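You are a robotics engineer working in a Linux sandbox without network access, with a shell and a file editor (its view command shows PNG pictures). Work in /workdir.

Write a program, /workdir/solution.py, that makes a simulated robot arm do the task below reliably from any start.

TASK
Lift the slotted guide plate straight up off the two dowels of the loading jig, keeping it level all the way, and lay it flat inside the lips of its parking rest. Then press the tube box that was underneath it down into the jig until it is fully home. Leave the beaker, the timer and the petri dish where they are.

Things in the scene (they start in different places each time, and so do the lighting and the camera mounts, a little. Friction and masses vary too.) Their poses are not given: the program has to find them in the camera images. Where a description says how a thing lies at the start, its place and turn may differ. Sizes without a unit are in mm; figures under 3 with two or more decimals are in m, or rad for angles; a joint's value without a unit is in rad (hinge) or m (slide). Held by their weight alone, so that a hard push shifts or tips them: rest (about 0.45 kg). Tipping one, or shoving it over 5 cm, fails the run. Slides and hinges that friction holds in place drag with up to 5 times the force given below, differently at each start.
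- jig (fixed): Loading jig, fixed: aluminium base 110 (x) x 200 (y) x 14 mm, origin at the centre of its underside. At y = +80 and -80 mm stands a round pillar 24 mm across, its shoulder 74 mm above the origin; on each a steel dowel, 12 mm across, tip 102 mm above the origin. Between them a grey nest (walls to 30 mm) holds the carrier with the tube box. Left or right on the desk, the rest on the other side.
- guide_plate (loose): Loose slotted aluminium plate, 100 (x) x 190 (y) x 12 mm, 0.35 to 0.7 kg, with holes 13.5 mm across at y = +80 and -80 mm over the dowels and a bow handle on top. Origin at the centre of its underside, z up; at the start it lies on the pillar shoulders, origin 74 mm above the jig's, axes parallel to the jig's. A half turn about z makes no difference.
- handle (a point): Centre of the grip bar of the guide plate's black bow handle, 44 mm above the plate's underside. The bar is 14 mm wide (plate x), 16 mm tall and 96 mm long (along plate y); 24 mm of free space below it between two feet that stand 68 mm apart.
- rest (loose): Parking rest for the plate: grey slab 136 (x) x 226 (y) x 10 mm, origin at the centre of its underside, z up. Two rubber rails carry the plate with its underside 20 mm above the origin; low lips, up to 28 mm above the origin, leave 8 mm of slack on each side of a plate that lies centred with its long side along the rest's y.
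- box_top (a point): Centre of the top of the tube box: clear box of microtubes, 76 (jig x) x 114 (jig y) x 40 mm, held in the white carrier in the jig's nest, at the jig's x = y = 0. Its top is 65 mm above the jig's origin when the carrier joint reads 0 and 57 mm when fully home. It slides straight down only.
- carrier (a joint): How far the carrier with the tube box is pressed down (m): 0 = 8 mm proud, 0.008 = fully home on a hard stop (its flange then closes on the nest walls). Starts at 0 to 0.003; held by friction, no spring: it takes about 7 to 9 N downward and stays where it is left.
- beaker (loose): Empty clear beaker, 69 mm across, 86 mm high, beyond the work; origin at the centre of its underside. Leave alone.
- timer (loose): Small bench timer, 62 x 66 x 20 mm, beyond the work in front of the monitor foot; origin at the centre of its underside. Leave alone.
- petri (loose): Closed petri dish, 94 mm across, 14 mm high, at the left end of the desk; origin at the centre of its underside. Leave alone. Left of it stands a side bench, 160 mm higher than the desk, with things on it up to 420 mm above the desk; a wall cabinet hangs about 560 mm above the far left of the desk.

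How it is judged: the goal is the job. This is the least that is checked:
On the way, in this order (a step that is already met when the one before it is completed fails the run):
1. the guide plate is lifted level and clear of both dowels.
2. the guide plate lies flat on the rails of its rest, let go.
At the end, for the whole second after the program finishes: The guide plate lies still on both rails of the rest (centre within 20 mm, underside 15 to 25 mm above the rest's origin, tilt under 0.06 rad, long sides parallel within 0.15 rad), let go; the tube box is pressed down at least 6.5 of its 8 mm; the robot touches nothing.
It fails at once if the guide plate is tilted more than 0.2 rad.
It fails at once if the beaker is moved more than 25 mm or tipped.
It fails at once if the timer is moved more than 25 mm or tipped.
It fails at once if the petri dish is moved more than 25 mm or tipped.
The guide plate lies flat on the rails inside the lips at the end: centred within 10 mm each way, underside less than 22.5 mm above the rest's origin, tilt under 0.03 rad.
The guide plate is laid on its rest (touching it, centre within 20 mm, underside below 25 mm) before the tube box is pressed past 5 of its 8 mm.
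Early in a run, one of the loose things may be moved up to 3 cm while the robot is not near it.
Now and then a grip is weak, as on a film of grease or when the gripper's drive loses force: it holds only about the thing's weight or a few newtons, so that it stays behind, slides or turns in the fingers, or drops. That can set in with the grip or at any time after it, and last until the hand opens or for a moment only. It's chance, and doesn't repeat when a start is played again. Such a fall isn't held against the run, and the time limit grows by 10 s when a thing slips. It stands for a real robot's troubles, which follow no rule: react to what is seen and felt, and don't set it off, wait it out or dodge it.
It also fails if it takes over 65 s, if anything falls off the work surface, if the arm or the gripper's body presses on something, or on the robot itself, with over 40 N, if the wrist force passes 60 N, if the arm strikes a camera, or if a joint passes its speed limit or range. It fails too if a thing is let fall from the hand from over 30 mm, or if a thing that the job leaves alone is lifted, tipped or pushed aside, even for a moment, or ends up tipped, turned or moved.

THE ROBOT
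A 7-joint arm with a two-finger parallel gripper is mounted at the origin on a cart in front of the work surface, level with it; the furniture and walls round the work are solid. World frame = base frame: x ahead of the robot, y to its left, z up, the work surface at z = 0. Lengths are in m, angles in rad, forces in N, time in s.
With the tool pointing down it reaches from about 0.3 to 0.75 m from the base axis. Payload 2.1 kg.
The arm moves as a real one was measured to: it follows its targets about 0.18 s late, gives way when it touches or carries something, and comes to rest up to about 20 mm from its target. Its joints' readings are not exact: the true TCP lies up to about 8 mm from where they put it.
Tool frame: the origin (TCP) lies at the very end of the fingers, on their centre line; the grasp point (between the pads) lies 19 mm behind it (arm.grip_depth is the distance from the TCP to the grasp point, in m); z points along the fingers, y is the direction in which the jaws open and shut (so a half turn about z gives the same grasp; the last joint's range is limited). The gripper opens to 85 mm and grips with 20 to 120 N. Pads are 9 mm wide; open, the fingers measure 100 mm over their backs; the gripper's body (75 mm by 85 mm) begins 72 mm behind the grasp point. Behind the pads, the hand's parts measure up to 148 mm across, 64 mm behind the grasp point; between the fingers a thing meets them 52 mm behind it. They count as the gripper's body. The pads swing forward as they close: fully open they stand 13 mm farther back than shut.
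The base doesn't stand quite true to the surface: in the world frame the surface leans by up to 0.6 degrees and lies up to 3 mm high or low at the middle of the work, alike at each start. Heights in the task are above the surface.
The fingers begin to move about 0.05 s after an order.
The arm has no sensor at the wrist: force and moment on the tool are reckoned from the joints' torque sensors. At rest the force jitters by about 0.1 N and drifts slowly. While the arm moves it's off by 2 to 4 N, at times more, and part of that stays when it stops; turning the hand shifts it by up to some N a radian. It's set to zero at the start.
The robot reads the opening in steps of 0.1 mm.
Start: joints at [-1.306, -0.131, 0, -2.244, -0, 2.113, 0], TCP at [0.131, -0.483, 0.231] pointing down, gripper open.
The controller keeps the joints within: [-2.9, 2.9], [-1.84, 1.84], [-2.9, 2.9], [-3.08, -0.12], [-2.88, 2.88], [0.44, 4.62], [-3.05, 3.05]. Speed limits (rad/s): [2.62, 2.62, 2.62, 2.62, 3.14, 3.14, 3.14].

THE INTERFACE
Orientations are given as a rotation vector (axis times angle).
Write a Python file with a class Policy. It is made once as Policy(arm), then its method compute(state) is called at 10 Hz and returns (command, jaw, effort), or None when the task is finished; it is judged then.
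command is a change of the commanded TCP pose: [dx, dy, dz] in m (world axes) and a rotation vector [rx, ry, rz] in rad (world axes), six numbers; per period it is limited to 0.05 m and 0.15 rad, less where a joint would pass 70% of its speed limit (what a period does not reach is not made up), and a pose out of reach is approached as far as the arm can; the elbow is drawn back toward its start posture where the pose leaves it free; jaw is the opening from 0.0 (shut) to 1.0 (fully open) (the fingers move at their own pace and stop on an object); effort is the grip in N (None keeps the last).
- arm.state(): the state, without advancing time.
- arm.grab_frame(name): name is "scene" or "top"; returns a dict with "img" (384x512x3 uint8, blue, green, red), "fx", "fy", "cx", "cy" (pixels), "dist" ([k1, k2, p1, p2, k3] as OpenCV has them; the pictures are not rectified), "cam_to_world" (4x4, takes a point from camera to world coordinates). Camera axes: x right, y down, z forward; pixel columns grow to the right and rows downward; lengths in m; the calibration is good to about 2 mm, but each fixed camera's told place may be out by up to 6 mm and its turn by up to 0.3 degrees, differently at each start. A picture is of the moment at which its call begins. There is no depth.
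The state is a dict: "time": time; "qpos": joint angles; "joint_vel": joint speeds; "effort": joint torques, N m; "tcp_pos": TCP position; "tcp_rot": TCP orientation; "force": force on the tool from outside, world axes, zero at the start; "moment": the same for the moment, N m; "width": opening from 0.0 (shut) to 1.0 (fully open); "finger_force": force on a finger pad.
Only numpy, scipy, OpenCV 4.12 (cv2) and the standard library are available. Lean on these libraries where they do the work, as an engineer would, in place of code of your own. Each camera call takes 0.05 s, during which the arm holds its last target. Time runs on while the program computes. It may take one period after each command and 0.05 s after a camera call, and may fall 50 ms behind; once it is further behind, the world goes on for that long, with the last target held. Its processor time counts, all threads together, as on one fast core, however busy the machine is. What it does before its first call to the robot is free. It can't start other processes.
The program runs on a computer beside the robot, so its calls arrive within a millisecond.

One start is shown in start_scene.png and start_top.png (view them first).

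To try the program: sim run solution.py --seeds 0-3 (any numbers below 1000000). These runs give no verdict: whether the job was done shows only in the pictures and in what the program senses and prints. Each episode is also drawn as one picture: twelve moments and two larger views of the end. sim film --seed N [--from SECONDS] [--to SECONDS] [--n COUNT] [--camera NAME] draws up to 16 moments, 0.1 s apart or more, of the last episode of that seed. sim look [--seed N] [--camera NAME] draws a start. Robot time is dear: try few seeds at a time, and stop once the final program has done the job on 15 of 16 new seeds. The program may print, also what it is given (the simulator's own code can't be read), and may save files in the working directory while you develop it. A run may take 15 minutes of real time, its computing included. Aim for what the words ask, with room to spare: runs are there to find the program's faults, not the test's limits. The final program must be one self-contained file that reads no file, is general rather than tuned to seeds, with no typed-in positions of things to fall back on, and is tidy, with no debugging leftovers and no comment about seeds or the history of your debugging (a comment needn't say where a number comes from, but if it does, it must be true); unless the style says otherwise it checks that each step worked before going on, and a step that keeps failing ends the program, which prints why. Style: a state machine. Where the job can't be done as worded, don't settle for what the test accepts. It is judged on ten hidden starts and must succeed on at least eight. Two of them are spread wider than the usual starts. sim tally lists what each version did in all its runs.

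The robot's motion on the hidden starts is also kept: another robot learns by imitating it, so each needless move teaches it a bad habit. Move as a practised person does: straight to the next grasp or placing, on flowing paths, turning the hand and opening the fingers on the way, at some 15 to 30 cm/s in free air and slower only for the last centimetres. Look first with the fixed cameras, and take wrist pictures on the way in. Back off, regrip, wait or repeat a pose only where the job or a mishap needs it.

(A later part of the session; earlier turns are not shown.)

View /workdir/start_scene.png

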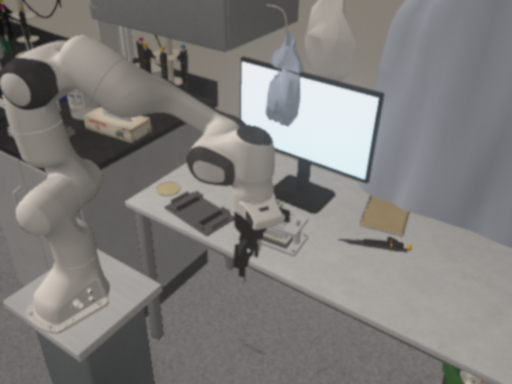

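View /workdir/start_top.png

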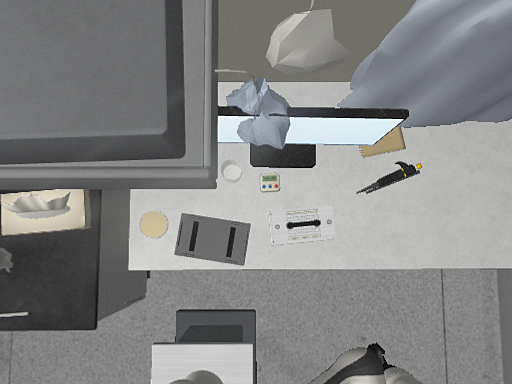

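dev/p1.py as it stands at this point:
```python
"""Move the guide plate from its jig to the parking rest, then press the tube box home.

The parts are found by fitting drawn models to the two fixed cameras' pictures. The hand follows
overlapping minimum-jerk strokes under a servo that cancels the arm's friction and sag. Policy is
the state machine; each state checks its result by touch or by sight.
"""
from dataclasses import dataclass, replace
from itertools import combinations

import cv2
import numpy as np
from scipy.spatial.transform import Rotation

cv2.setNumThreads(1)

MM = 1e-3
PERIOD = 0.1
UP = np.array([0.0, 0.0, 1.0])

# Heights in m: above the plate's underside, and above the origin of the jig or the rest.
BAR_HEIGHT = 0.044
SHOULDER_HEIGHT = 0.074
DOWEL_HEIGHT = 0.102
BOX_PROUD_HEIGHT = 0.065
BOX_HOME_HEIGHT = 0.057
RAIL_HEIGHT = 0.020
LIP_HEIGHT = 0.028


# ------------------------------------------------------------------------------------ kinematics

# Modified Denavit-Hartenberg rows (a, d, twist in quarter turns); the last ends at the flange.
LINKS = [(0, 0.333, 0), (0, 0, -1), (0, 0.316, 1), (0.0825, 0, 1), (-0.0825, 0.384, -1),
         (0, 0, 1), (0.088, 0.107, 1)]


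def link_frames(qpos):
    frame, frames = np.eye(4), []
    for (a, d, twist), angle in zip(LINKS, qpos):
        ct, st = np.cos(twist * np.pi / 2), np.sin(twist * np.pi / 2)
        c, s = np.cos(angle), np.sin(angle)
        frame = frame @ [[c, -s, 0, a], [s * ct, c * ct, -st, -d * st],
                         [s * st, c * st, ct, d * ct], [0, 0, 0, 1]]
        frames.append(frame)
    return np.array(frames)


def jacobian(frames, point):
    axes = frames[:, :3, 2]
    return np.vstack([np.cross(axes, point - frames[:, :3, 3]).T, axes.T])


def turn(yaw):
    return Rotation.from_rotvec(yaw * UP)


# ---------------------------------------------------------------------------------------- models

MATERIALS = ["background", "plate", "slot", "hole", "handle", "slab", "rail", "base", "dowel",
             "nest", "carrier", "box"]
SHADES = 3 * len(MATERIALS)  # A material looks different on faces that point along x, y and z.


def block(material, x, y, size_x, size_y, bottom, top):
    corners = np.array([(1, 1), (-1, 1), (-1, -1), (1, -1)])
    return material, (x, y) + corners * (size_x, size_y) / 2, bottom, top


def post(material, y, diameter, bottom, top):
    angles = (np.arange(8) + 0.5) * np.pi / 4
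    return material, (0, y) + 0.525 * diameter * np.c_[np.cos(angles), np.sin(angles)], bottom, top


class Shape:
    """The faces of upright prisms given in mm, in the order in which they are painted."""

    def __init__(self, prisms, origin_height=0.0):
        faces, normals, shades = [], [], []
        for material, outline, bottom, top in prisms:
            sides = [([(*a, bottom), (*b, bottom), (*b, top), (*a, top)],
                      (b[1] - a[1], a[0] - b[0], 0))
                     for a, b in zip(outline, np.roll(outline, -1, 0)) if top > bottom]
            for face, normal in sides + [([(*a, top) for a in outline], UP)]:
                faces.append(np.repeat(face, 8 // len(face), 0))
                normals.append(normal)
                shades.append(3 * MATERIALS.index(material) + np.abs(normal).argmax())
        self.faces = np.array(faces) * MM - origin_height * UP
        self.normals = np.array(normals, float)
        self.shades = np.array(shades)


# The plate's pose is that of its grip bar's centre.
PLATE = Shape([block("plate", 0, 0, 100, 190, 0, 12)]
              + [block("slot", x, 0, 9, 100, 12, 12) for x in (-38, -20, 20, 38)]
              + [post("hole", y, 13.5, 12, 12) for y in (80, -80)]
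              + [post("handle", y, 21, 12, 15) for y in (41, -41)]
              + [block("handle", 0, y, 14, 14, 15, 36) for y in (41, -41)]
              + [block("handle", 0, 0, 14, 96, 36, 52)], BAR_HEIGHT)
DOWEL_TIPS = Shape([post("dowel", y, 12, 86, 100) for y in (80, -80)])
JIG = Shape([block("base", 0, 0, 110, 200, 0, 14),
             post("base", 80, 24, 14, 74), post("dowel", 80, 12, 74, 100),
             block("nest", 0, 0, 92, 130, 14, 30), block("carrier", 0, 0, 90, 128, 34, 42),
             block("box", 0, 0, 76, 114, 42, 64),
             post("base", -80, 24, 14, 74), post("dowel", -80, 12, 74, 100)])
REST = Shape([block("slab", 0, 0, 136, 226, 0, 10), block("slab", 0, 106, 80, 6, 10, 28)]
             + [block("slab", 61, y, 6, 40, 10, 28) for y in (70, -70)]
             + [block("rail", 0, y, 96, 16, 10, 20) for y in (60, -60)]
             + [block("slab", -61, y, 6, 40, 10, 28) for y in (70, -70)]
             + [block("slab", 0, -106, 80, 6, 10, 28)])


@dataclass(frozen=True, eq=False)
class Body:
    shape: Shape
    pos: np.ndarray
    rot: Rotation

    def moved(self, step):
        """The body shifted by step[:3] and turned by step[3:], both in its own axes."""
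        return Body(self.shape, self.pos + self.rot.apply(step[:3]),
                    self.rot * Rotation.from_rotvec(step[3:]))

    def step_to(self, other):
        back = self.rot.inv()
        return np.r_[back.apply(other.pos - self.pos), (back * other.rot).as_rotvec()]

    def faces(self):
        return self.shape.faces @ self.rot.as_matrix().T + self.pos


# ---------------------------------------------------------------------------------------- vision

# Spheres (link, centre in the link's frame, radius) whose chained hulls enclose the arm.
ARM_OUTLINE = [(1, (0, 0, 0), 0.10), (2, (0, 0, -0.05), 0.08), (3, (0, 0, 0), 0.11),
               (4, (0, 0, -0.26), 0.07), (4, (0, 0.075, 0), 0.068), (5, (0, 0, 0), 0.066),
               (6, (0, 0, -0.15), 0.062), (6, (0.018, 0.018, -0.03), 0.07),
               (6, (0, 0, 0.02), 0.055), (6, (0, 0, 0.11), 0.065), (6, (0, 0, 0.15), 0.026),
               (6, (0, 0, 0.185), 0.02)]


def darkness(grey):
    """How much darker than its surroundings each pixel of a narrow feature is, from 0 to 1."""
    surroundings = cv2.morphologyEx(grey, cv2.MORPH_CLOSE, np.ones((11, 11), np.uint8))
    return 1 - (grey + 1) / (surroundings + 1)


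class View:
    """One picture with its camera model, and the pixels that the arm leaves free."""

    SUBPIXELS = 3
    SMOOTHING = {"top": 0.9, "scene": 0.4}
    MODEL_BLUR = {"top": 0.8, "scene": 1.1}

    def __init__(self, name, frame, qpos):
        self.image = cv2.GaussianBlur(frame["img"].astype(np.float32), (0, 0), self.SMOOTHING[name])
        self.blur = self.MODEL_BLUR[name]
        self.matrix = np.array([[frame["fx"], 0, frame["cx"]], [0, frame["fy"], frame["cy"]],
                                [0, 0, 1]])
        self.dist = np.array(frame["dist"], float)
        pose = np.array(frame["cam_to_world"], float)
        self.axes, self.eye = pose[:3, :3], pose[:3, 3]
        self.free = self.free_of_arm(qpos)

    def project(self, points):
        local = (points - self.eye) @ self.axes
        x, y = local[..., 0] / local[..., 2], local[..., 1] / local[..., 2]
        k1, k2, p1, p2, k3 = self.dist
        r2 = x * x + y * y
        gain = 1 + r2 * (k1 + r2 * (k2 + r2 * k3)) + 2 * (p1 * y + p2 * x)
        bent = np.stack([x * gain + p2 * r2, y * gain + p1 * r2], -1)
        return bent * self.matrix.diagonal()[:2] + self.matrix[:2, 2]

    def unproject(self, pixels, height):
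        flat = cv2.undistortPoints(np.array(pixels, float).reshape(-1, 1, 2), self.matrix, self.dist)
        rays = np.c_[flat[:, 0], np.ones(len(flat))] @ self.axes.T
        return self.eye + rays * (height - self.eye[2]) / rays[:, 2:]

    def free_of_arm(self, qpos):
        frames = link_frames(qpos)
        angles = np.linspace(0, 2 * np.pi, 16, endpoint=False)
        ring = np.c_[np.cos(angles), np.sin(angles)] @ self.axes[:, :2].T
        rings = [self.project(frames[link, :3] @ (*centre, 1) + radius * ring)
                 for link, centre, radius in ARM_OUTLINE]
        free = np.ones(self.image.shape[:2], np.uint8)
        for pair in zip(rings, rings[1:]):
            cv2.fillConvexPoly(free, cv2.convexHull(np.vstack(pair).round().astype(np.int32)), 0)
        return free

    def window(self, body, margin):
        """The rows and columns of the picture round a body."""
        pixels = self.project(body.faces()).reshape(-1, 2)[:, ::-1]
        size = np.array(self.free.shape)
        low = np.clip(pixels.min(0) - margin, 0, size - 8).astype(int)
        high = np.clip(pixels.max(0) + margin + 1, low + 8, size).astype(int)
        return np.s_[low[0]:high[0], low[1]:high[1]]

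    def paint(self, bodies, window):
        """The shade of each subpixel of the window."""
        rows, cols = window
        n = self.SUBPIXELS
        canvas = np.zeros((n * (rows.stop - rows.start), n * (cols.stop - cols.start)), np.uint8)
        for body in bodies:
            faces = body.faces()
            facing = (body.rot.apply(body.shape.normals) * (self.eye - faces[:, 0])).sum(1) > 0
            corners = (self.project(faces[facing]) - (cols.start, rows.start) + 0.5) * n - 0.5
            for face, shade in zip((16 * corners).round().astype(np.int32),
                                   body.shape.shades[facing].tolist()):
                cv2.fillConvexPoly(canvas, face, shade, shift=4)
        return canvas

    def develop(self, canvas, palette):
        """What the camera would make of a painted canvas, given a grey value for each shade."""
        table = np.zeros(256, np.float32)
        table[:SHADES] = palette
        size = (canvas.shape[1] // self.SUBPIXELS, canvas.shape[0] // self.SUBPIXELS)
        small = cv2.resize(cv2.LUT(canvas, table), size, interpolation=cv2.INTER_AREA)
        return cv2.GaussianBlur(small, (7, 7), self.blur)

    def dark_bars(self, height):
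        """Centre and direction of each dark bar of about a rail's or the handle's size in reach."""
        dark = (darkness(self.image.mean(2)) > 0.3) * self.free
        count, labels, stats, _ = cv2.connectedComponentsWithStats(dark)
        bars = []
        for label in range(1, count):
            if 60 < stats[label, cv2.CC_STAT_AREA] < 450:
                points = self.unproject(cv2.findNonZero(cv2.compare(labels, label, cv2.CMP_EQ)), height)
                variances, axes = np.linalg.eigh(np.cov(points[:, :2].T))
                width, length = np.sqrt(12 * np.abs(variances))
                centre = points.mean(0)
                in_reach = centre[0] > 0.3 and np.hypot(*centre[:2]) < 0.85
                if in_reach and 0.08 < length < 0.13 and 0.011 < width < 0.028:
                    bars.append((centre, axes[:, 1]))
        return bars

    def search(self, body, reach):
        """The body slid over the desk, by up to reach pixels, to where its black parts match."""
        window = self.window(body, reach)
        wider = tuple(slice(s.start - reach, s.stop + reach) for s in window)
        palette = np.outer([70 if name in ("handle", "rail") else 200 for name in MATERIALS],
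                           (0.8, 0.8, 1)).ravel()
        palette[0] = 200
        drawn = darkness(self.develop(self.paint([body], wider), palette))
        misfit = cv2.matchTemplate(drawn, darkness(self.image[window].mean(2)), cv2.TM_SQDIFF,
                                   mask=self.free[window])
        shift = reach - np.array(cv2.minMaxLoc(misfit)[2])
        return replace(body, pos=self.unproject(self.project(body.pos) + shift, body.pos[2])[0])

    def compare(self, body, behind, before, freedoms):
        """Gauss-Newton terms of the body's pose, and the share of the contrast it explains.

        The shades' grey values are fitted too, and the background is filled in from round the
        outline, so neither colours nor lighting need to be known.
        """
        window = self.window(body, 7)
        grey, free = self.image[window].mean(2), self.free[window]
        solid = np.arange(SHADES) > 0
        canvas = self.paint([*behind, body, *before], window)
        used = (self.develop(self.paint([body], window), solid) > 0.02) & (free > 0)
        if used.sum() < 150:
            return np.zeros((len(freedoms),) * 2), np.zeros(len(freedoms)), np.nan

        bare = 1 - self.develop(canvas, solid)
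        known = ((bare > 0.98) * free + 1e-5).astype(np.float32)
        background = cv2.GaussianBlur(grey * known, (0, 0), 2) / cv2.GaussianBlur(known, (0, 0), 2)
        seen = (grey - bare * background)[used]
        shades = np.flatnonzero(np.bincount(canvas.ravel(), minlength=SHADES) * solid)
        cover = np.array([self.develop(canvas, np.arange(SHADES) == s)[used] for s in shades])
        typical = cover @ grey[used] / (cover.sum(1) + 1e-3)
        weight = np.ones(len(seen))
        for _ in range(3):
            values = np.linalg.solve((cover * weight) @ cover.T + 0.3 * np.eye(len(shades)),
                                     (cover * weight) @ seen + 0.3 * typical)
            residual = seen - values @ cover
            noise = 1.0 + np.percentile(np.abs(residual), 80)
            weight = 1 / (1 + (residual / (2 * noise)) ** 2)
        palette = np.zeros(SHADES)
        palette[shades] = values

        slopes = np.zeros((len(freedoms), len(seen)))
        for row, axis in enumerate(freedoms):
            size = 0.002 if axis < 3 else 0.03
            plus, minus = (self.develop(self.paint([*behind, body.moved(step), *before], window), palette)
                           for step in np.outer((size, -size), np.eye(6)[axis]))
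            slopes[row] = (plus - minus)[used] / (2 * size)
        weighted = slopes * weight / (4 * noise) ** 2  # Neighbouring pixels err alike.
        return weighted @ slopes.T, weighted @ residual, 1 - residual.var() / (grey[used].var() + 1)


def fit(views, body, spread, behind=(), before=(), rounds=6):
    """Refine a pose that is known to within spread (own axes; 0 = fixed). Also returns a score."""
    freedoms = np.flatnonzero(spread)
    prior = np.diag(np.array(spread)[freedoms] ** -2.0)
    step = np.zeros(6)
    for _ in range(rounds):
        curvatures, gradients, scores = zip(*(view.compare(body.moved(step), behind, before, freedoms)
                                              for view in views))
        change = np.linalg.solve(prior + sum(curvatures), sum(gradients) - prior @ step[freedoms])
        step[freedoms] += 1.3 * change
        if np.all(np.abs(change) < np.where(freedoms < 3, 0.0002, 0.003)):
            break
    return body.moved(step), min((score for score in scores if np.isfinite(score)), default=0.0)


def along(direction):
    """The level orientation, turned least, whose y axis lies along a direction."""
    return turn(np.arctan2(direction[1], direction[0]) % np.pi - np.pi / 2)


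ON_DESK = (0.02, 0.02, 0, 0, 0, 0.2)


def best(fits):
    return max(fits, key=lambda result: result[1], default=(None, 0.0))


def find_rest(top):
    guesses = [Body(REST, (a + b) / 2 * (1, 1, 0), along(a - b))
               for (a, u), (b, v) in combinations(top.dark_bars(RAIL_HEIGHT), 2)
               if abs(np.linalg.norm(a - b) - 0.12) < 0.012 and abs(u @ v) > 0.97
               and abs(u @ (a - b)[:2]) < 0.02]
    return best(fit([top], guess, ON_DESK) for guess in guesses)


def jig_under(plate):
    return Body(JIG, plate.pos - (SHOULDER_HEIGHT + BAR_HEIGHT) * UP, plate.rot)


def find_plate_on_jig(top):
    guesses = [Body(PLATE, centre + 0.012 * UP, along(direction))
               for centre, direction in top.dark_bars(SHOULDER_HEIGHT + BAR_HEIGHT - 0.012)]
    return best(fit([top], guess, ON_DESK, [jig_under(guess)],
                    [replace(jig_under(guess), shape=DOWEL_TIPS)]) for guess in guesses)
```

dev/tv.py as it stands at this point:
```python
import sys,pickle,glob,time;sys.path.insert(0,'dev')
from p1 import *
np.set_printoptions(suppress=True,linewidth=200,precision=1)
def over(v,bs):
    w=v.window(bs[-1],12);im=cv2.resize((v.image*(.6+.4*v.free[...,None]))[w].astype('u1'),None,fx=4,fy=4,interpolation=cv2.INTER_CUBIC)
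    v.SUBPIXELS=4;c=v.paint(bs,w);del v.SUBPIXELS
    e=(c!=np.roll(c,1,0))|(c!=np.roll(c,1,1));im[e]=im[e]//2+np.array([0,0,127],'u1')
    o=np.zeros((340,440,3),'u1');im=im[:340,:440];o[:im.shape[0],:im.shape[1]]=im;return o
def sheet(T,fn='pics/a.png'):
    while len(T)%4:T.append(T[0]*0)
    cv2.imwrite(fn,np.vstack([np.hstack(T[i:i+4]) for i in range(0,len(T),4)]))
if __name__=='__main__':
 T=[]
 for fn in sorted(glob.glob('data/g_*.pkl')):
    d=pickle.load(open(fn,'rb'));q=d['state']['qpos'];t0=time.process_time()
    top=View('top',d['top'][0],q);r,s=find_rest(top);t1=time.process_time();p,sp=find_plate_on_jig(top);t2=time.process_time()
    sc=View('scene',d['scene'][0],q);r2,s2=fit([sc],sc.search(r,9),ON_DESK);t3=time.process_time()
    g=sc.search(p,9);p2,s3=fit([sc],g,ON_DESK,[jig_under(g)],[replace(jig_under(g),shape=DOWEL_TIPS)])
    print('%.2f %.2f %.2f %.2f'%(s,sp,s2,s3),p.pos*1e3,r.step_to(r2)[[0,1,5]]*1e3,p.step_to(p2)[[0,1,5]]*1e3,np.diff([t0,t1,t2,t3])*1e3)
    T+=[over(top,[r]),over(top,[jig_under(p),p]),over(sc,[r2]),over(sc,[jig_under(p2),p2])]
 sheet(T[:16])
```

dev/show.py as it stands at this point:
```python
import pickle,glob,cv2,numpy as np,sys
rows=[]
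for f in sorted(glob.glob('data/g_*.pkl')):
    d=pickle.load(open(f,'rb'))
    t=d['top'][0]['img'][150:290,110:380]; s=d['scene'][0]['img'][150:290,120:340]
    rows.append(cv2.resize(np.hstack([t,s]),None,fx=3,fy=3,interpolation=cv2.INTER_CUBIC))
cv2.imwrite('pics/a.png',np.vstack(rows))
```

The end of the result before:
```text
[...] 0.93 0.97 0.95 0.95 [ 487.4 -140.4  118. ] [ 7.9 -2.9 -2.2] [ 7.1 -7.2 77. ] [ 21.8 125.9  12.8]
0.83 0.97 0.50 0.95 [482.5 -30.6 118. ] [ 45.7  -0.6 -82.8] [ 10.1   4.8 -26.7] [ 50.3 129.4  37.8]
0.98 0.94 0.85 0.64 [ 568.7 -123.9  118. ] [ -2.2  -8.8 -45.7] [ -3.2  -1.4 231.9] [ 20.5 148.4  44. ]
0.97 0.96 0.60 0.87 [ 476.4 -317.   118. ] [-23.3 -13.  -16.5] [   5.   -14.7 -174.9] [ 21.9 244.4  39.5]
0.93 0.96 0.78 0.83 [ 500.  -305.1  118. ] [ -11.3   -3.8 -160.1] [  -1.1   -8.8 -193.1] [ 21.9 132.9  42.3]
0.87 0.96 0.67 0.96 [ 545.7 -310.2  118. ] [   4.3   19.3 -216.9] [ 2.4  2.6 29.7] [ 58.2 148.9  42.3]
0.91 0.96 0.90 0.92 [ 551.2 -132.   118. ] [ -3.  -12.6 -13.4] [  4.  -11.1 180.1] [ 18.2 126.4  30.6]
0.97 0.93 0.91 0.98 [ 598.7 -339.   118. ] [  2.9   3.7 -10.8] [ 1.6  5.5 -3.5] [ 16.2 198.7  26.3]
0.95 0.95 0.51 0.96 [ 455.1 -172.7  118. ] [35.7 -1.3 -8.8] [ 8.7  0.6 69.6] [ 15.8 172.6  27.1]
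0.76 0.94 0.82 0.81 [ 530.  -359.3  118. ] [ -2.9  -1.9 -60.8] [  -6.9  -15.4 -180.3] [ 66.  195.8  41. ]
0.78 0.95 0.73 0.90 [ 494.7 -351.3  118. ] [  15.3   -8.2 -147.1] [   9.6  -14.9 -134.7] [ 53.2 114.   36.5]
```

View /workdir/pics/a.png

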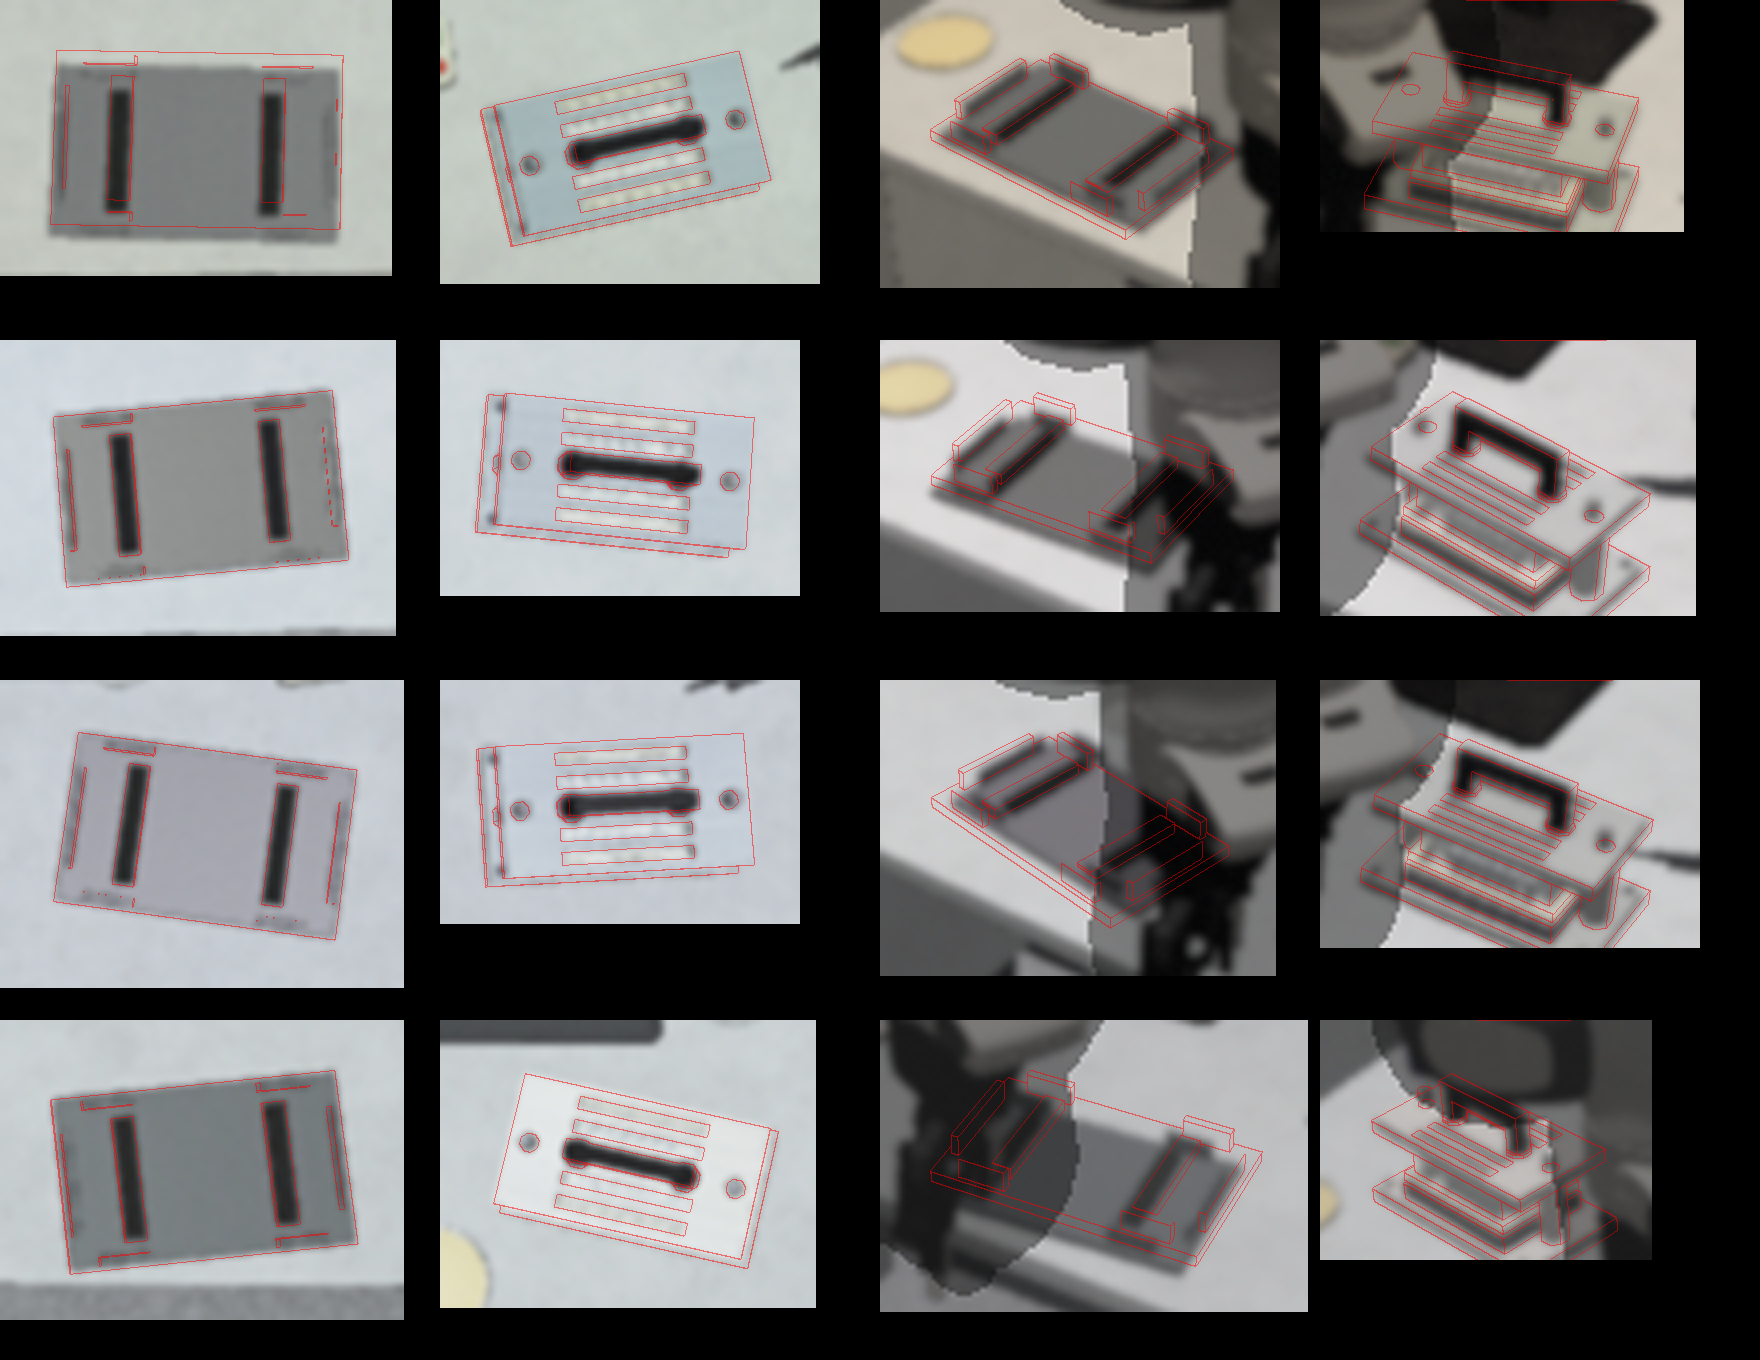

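```bash
cd /workdir; python3 - <<'E'
s=open('dev/p1.py').read()
a=s.index("        slopes = np.zeros((len(freedoms)");b=s.index("        weighted = slopes")
s=s[:a]+'''        def predicted(step):
            moved = self.paint([*behind, body.moved(step)], window)
            return (self.develop(moved, palette) - self.develop(moved, solid) * background)[used]

        probes = np.diag([0.0015] * 3 + [0.02] * 3)[freedoms]
        slopes = np.array([(predicted(step) - predicted(-step)) / (2 * step.max()) for step in probes])
'''+s[b:]
s=s.replace(", *before]","]").replace("behind, before,","behind,").replace("before=(), ","").replace("1.3 * change","change")
a=s.index("# The plate's pose is");b=s.index("REST = Shape")
s=s[:a]+'''def raised(prisms, height):
    return [(material, outline, bottom + height, top + height)
            for material, outline, bottom, top in prisms]


PLATE_PRISMS = ([block("plate", 0, 0, 100, 190, 0, 12)]
                + [block("slot", x, 0, 9, 100, 12, 12) for x in (-38, -20, 20, 38)]
                + [post("hole", y, 13.5, 12, 12) for y in (80, -80)]
                + [post("handle", y, 21, 12, 15) for y in (41, -41)]
                + [block("handle", 0, y, 14, 14, 15, 36) for y in (41, -41)]
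                + [block("handle", 0, 0, 14, 96, 36, 52)])
JIG_PRISMS = [block("base", 0, 0, 110, 200, 0, 14), post("base", 80, 24, 14, 74),
              block("nest", 0, 0, 92, 130, 14, 30), block("carrier", 0, 0, 90, 128, 34, 42),
              block("box", 0, 0, 76, 114, 42, 64), post("base", -80, 24, 14, 74)]

PLATE = Shape(raised(PLATE_PRISMS, -BAR_HEIGHT / MM))  # Its origin is the centre of the grip bar.
JIG = Shape(JIG_PRISMS + [post("dowel", y, 12, 74, 100) for y in (80, -80)])
LOADED_JIG = Shape(JIG_PRISMS + raised(PLATE_PRISMS, SHOULDER_HEIGHT / MM)
                   + [post("dowel", y, 11, 86, 100) for y in (80, -80)])
'''+s[b:]
s=s.replace(", origin_height=0.0","").replace(" - origin_height * UP","")
a=s.index("def jig_under")
s=s[:a]+'''def find_jig(top):
    """The loaded jig, by the plate's handle: its dark outline centres 12 mm below the bar."""
    guesses = [Body(LOADED_JIG, centre * (1, 1, 0), along(direction))
               for centre, direction in top.dark_bars(SHOULDER_HEIGHT + BAR_HEIGHT - 0.012) if abs(direction[1])>.7]
    return best(fit([top], guess, ON_DESK) for guess in guesses)
'''
open('dev/p1.py','w').write(s)
s=open('dev/tv.py').read()
s=s.replace("find_plate_on_jig","find_jig").replace(",[jig_under(g)],[replace(jig_under(g),shape=DOWEL_TIPS)]","").replace("jig_under(p),","").replace("jig_under(p2),","")
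open('dev/tv.py','w').write(s)
E
OMP_NUM_THREADS=1 python3 dev/tv.py
```

View /workdir/pics/a.png

```text
0.98 0.95 0.95 0.97 [ 557.3 -356.8    0. ] [ 8.  -7.   3.4] [ 6.9 -8.9  0.5] [ 39.4 123.7  47.2]
0.97 0.95 0.96 0.93 [ 500.8 -452.8    0. ] [-5.3  4.1 11.5] [-7.6  3.  -3. ] [31.7 35.9 31.2]
0.93 0.93 0.97 0.88 [ 529.1 -435.5    0. ] [-1.2  1.5  9. ] [ 0.1  6.3 -1.8] [30.6 59.6 43.7]
0.98 0.97 0.95 0.96 [546.2 -25.9   0. ] [-5.1 -1.3  7.3] [-1.7 -1.2 -6.9] [24.1 43.3 27.6]
0.94 0.91 0.94 0.91 [ 526.9 -476.     0. ] [-5.8 -3.9 11.3] [-2.2 -0.9  4.3] [30.2 42.8 42.1]
0.96 0.95 0.94 0.94 [551.8  -6.    0. ] [-4.6 -1.5 -4.7] [ -0.3  -1.  -14.5] [35.4 34.4 20.1]
0.97 0.97 0.95 0.95 [ 481.7 -115.6    0. ] [-1.4 -6.1 10.7] [-3.7 -8.8  0.5] [19.4 17.6 50.7]
0.96 0.97 0.96 0.95 [457.3 -88.    0. ] [ 6.3 13.6 11.2] [ 7.3 14.  -6.5] [27.1 22.  26.5]
0.94 0.95 0.96 0.90 [ 540.6 -368.9    0. ] [-4.8  6.2 -3.4] [-3.1  4.3 -8.8] [ 45.7 126.5  35.7]
0.95 0.97 0.95 0.96 [ 487.2 -140.5    0. ] [ 7.4 -1.4  2.7] [ 4.7 -5.7  2.2] [47.2 31.  32.5]
0.97 0.97 0.97 0.96 [482.7 -30.1   0. ] [ 7.8 -0.3  1.8] [ 7.8  5.  -5.7] [30.4 30.  33.3]
0.98 0.94 0.94 0.96 [ 568.4 -124.2    0. ] [-2.8 -1.4  7.1] [-2.9 -6.5 -0.7] [39.4 26.5 42.9]
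0.97 0.97 0.94 0.96 [ 475.9 -318.1    0. ] [ -0.9 -13.1   8.9] [ -0.1 -10.7   4. ] [ 22.7 105.2  44.7]
0.94 0.97 0.96 0.94 [ 499.5 -305.7    0. ] [-4.4 -7.3 -1.2] [-6.  -5.3  8.2] [34.1 39.  41.7]
0.94 0.96 0.98 0.96 [ 545.6 -310.7    0. ] [7.1 3.4 0.8] [4.4 1.8 7.4] [37.4 33.  33. ]
0.92 0.96 0.93 0.96 [ 550.8 -131.8    0. ] [-5.7 -8.5 -6.3] [ -2.5 -11.   -6.1] [41.  35.8 57. ]
0.97 0.94 0.93 0.97 [ 598.  -339.1    0. ] [ 4.9  6.3 -4.7] [2.  6.8 2. ] [ 26.  120.2  36.9]
0.97 0.96 0.95 0.95 [ 455.1 -172.1    0. ] [ 6.2  2.5 13.4] [ 4.8 -0.3  1.8] [ 36.4 109.2  52. ]
0.96 0.94 0.95 0.93 [ 529.3 -360.2    0. ] [-17.2 -12.2  13.7] [-14.5 -11.3  -0.2] [40.5 45.5 46.4]
0.97 0.95 0.95 0.94 [ 494.4 -351.6    0. ] [  3.8 -10.1  -1.6] [  2.6 -11.    6.2] [38.2 37.  24.7]
```

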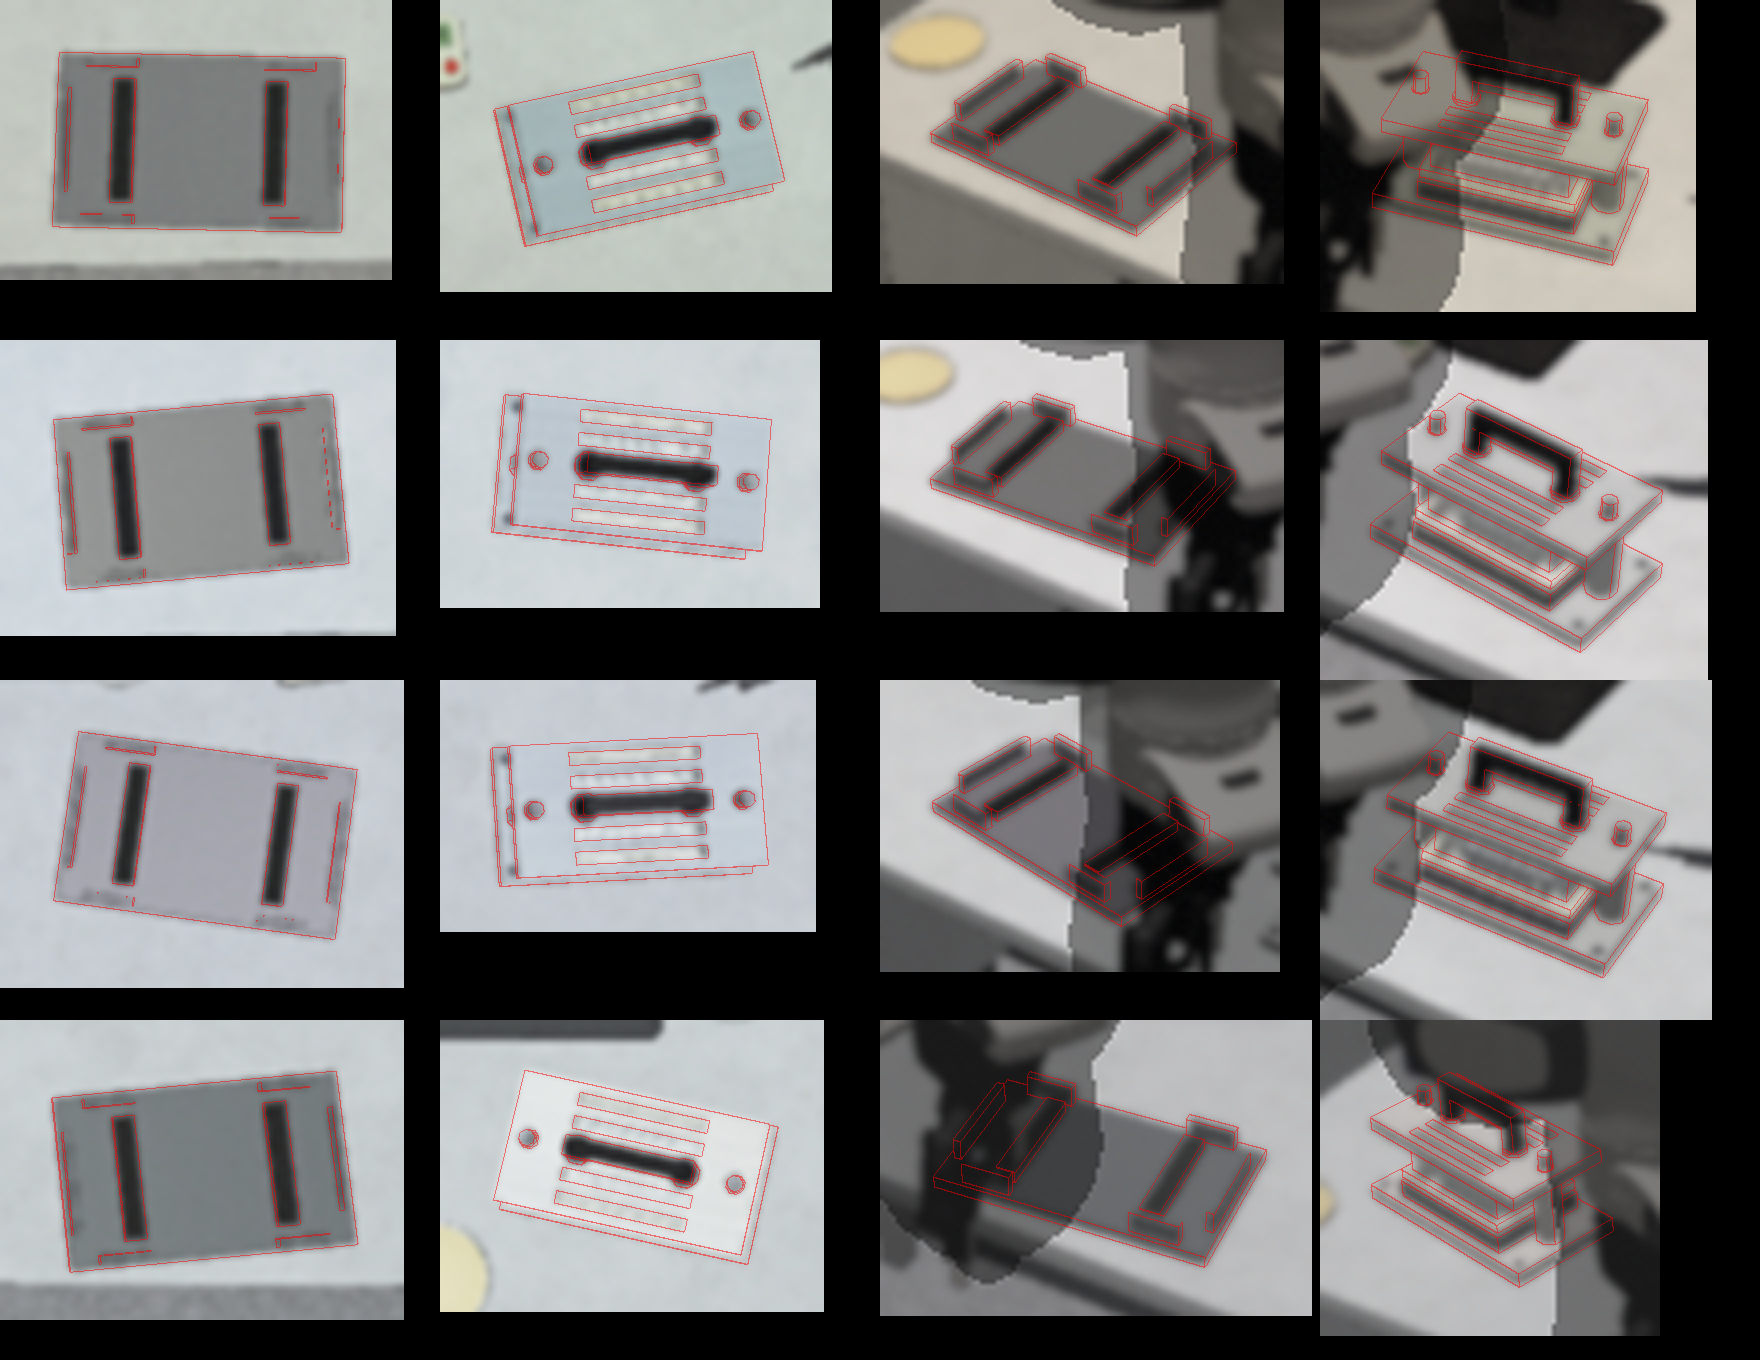

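```bash
cd /workdir; cat > dev/tv2.py <<'E'
import sys;sys.path.insert(0,'dev')
from tv import *
D=[pickle.load(open(fn,'rb')) for fn in sorted(glob.glob('data/g_*.pkl'))]
for d in D:
    top=View('top',d['top'][0],d['state']['qpos'])
    print([((c[:2]*1e3).round().tolist(),round(abs(u[1]),1).item(),round(float(fit([top],Body(LOADED_JIG,c*(1,1,0),along(u)),ON_DESK)[1]),2)) for c,u in top.dark_bars(.106)])
for n,bl in (('top',(.6,.7,.8,.9,1.)),('scene',(.9,1.,1.1,1.2,1.3))):
  for b in bl:
    View.MODEL_BLUR[n]=b;S=[]
    for d in D[:10]:
        q=d['state']['qpos'];top=View('top',d['top'][0],q);v=View(n,d[n][0],q)
        S.append([fit([v],v.search(x(top)[0],9),ON_DESK)[1] for x in(find_rest,find_jig)])
    print(n,b,np.mean(S,0)*100)
  View.MODEL_BLUR={'top':.8,'scene':1.1}
L,F=pickle.load(open(sorted(glob.glob('data/d_*'))[0],'rb'))
V=[(n,ph,st,View(n,f,st['qpos'])) for n,ph,st,f in F]
jig=find_jig(V[1][3])[0];rest=find_rest(V[1][3])[0]
g=[x for x in V if x[1]=='grip'];sc,top=g[0][3],g[1][3];st=g[0][2]
r2,s=fit([top],top.search(rest,14),ON_DESK);print(rest.step_to(r2)*1e3,s);rest=r2
r3,s=fit([sc],sc.search(rest,9),ON_DESK);sh=rest.pos-r3.pos;print(sh*1e3,s)
j3,s=fit([sc],sc.search(jig,9),ON_DESK);print((jig.pos-j3.pos)*1e3,s)
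R0=Rotation.from_rotvec(st['tcp_rot']);off=R0.inv().apply(jig.pos+.118*UP-st['tcp_pos']);rr=R0.inv()*jig.rot
T=[]
for n,ph,st,v in V:
    if ph not in('carry','lower'):continue
    if n=='scene':v.eye=v.eye+sh
    R=Rotation.from_rotvec(st['tcp_rot']);p=Body(PLATE,st['tcp_pos']+R.apply(off),R*rr);B=[replace(jig,shape=JIG),rest]
    t=time.process_time();a,s=fit([v],p,(.01,.01,0,0,0,.05),B);t=time.process_time()-t;b,s2=fit([v],p,(.002,.005,.005,.1,.005,.01),B)
    print(n,'%.1f %.2f %.2f %.3f'%(st['time'],s,s2,t),p.step_to(a)*1e3,p.step_to(b)*1e3);T.append(over(v,B+[a]))
sheet(T)
E
OMP_NUM_THREADS=1 python3 dev/tv2.py
```

View /workdir/pics/a.png

```text
[([575.0, 439.0], 0.9, 0.6), ([558.0, -355.0], 1.0, 0.95), ([475.0, 21.0], 0.0, 0.61), ([471.0, -91.0], 0.0, 0.7)]
[([575.0, 609.0], 0.1, 0.47), ([502.0, -144.0], 0.1, 0.69), ([495.0, -31.0], 0.1, 0.63), ([502.0, -452.0], 1.0, 0.95)]
[([515.0, -73.0], 0.1, 0.73), ([498.0, -185.0], 0.1, 0.74), ([529.0, -433.0], 1.0, 0.93)]
[([546.0, -27.0], 1.0, 0.97), ([477.0, -411.0], 0.1, 0.55), ([465.0, -299.0], 0.1, 0.68)]
[([572.0, 603.0], 0.1, 0.52), ([505.0, -10.0], 0.2, 0.75), ([527.0, -474.0], 1.0, 0.91), ([482.0, -121.0], 0.2, 0.8)]
[([552.0, -7.0], 1.0, 0.95), ([478.0, -528.0], 0.1, 0.6), ([467.0, -415.0], 0.1, 0.76)]
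[([496.0, -358.0], 0.1, 0.8), ([479.0, -469.0], 0.1, 0.61), ([482.0, -116.0], 1.0, 0.97)]
[([512.0, -309.0], 0.1, 0.78), ([505.0, -422.0], 0.1, 0.64), ([457.0, -89.0], 1.0, 0.97)]
[([575.0, 610.0], 0.1, 0.51), ([590.0, 433.0], 0.9, 0.61), ([541.0, -368.0], 1.0, 0.95), ([501.0, -101.0], 0.2, 0.82), ([480.0, 10.0], 0.2, 0.77)]
[([475.0, -434.0], 0.1, 0.8), ([469.0, -548.0], 0.1, 0.65), ([488.0, -140.0], 1.0, 0.97)]
[([581.0, -395.0], 0.1, 0.62), ([564.0, -283.0], 0.1, 0.76), ([483.0, -31.0], 1.0, 0.97)]
[([569.0, -125.0], 1.0, 0.94), ([480.0, -393.0], 0.2, 0.72), ([462.0, -504.0], 0.2, 0.53)]
[([560.0, 607.0], 0.1, 0.53), ([583.0, 434.0], 0.9, 0.61), ([491.0, 9.0], 0.2, 0.65), ([472.0, -102.0], 0.2, 0.74), ([477.0, -317.0], 1.0, 0.97)]
[([572.0, 11.0], 0.2, 0.46), ([546.0, -100.0], 0.2, 0.75), ([500.0, -305.0], 1.0, 0.97)]
[([579.0, -105.0], 0.1, 0.73), ([568.0, 7.0], 0.1, 0.53), ([546.0, -310.0], 1.0, 0.96)]
[([554.0, 610.0], 0.1, 0.54), ([551.0, -132.0], 1.0, 0.96), ([471.0, -419.0], 0.1, 0.72), ([464.0, -532.0], 0.1, 0.69)]
[([565.0, 601.0], 0.1, 0.5), ([575.0, 427.0], 0.9, 0.64), ([599.0, -339.0], 1.0, 0.94), ([480.0, -65.0], 0.2, 0.77), ([463.0, 46.0], 0.2, 0.66)]
[([576.0, 430.0], 0.9, 0.53), ([496.0, -475.0], 0.0, 0.55), ([490.0, -363.0], 0.0, 0.74), ([455.0, -173.0], 1.0, 0.96)]
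[([566.0, 613.0], 0.1, 0.51), ([537.0, -93.0], 0.0, 0.72), ([534.0, 20.0], 0.0, 0.59), ([530.0, -359.0], 1.0, 0.94)]
[([521.0, 47.0], 0.0, 0.65), ([523.0, -65.0], 0.0, 0.76), ([495.0, -351.0], 1.0, 0.95)]
top 0.6 [95.3 94.9]
top 0.7 [95.8 95.3]
top 0.8 [95.9 95.4]
top 0.9 [95.9 95.3]
top 1.0 [95.7 95.1]
scene 0.9 [94.3 93.1]
scene 1.0 [94.9 93.4]
scene 1.1 [95.2 93.4]
scene 1.2 [95.4 93.3]
scene 1.3 [95.4 93.1]
[23.6 -9.1  0.   0.   0.  -0.1] 0.9761891434803954
[-7.   5.6  0. ] 0.9487845296966007
[-8.5  7.6  0. ] 0.9456549158210967
scene 6.5 0.93 0.93 0.033 [  0.2  -2.1   0.    0.    0.  -22.6] [ 0.3 -2.6 -0.  22.  -1.3  1.7]
top 6.6 0.00 0.00 0.002 [0. 0. 0. 0. 0. 0.] [0. 0. 0. 0. 0. 0.]
scene 7.0 0.96 0.96 0.028 [ -0.6  -2.5  -0.    0.   -0.  -23.1] [ 0.3 -2.4 -0.7  8.9 -0.8 -6.9]
top 7.0 0.00 0.00 0.001 [0. 0. 0. 0. 0. 0.] [0. 0. 0. 0. 0. 0.]
scene 7.3 0.94 0.94 0.021 [ -2.3  -3.3   0.    0.    0.  -25.6] [-0.4 -2.7 -1.4 10.   2.2 -7.1]
top 7.4 0.00 0.00 0.001 [0. 0. 0. 0. 0. 0.] [0. 0. 0. 0. 0. 0.]
scene 7.8 0.96 0.96 0.029 [ -4.2  -4.1   0.   -0.   -0.  -28.2] [  0.2  -1.   -3.7   7.9   0.8 -10.9]
top 7.8 0.95 0.86 0.025 [ -5.9  -2.8  -0.    0.   -0.  -18.2] [ -3.1  -2.2  -0.8 -10.8   0.8  -6.1]
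scene 8.2 0.96 0.96 0.026 [ -4.5  -5.2  -0.   -0.   -0.  -24.2] [-0.3 -1.4 -4.2 11.2  2.2 -7.9]
top 8.2 0.98 0.89 0.027 [ -6.1  -5.1  -0.   -0.   -0.  -22.8] [ -4.8  -3.8  -0.4 -25.3   1.2 -10.2]
scene 8.6 0.96 0.96 0.030 [ -5.2  -5.5  -0.   -0.   -0.  -24.2] [-0.4 -1.3 -4.8  7.3  0.9 -8.8]
top 8.6 0.99 0.82 0.026 [ -6.9  -5.4   0.   -0.   -0.  -17.4] [ -4.1  -2.9  -0.6 -59.6   1.2  -8. ]
scene 10.3 0.96 0.96 0.028 [ -4.6  -5.8   0.    0.    0.  -33.4] [ 0.2 -1.6 -5.  17.   1.4 -7.5]
top 10.4 0.98 0.69 0.025 [ -6.7  -5.4   0.    0.    0.  -25.1] [ -3.2  -2.2  -0.5 -47.8   0.9  -5.3]
```

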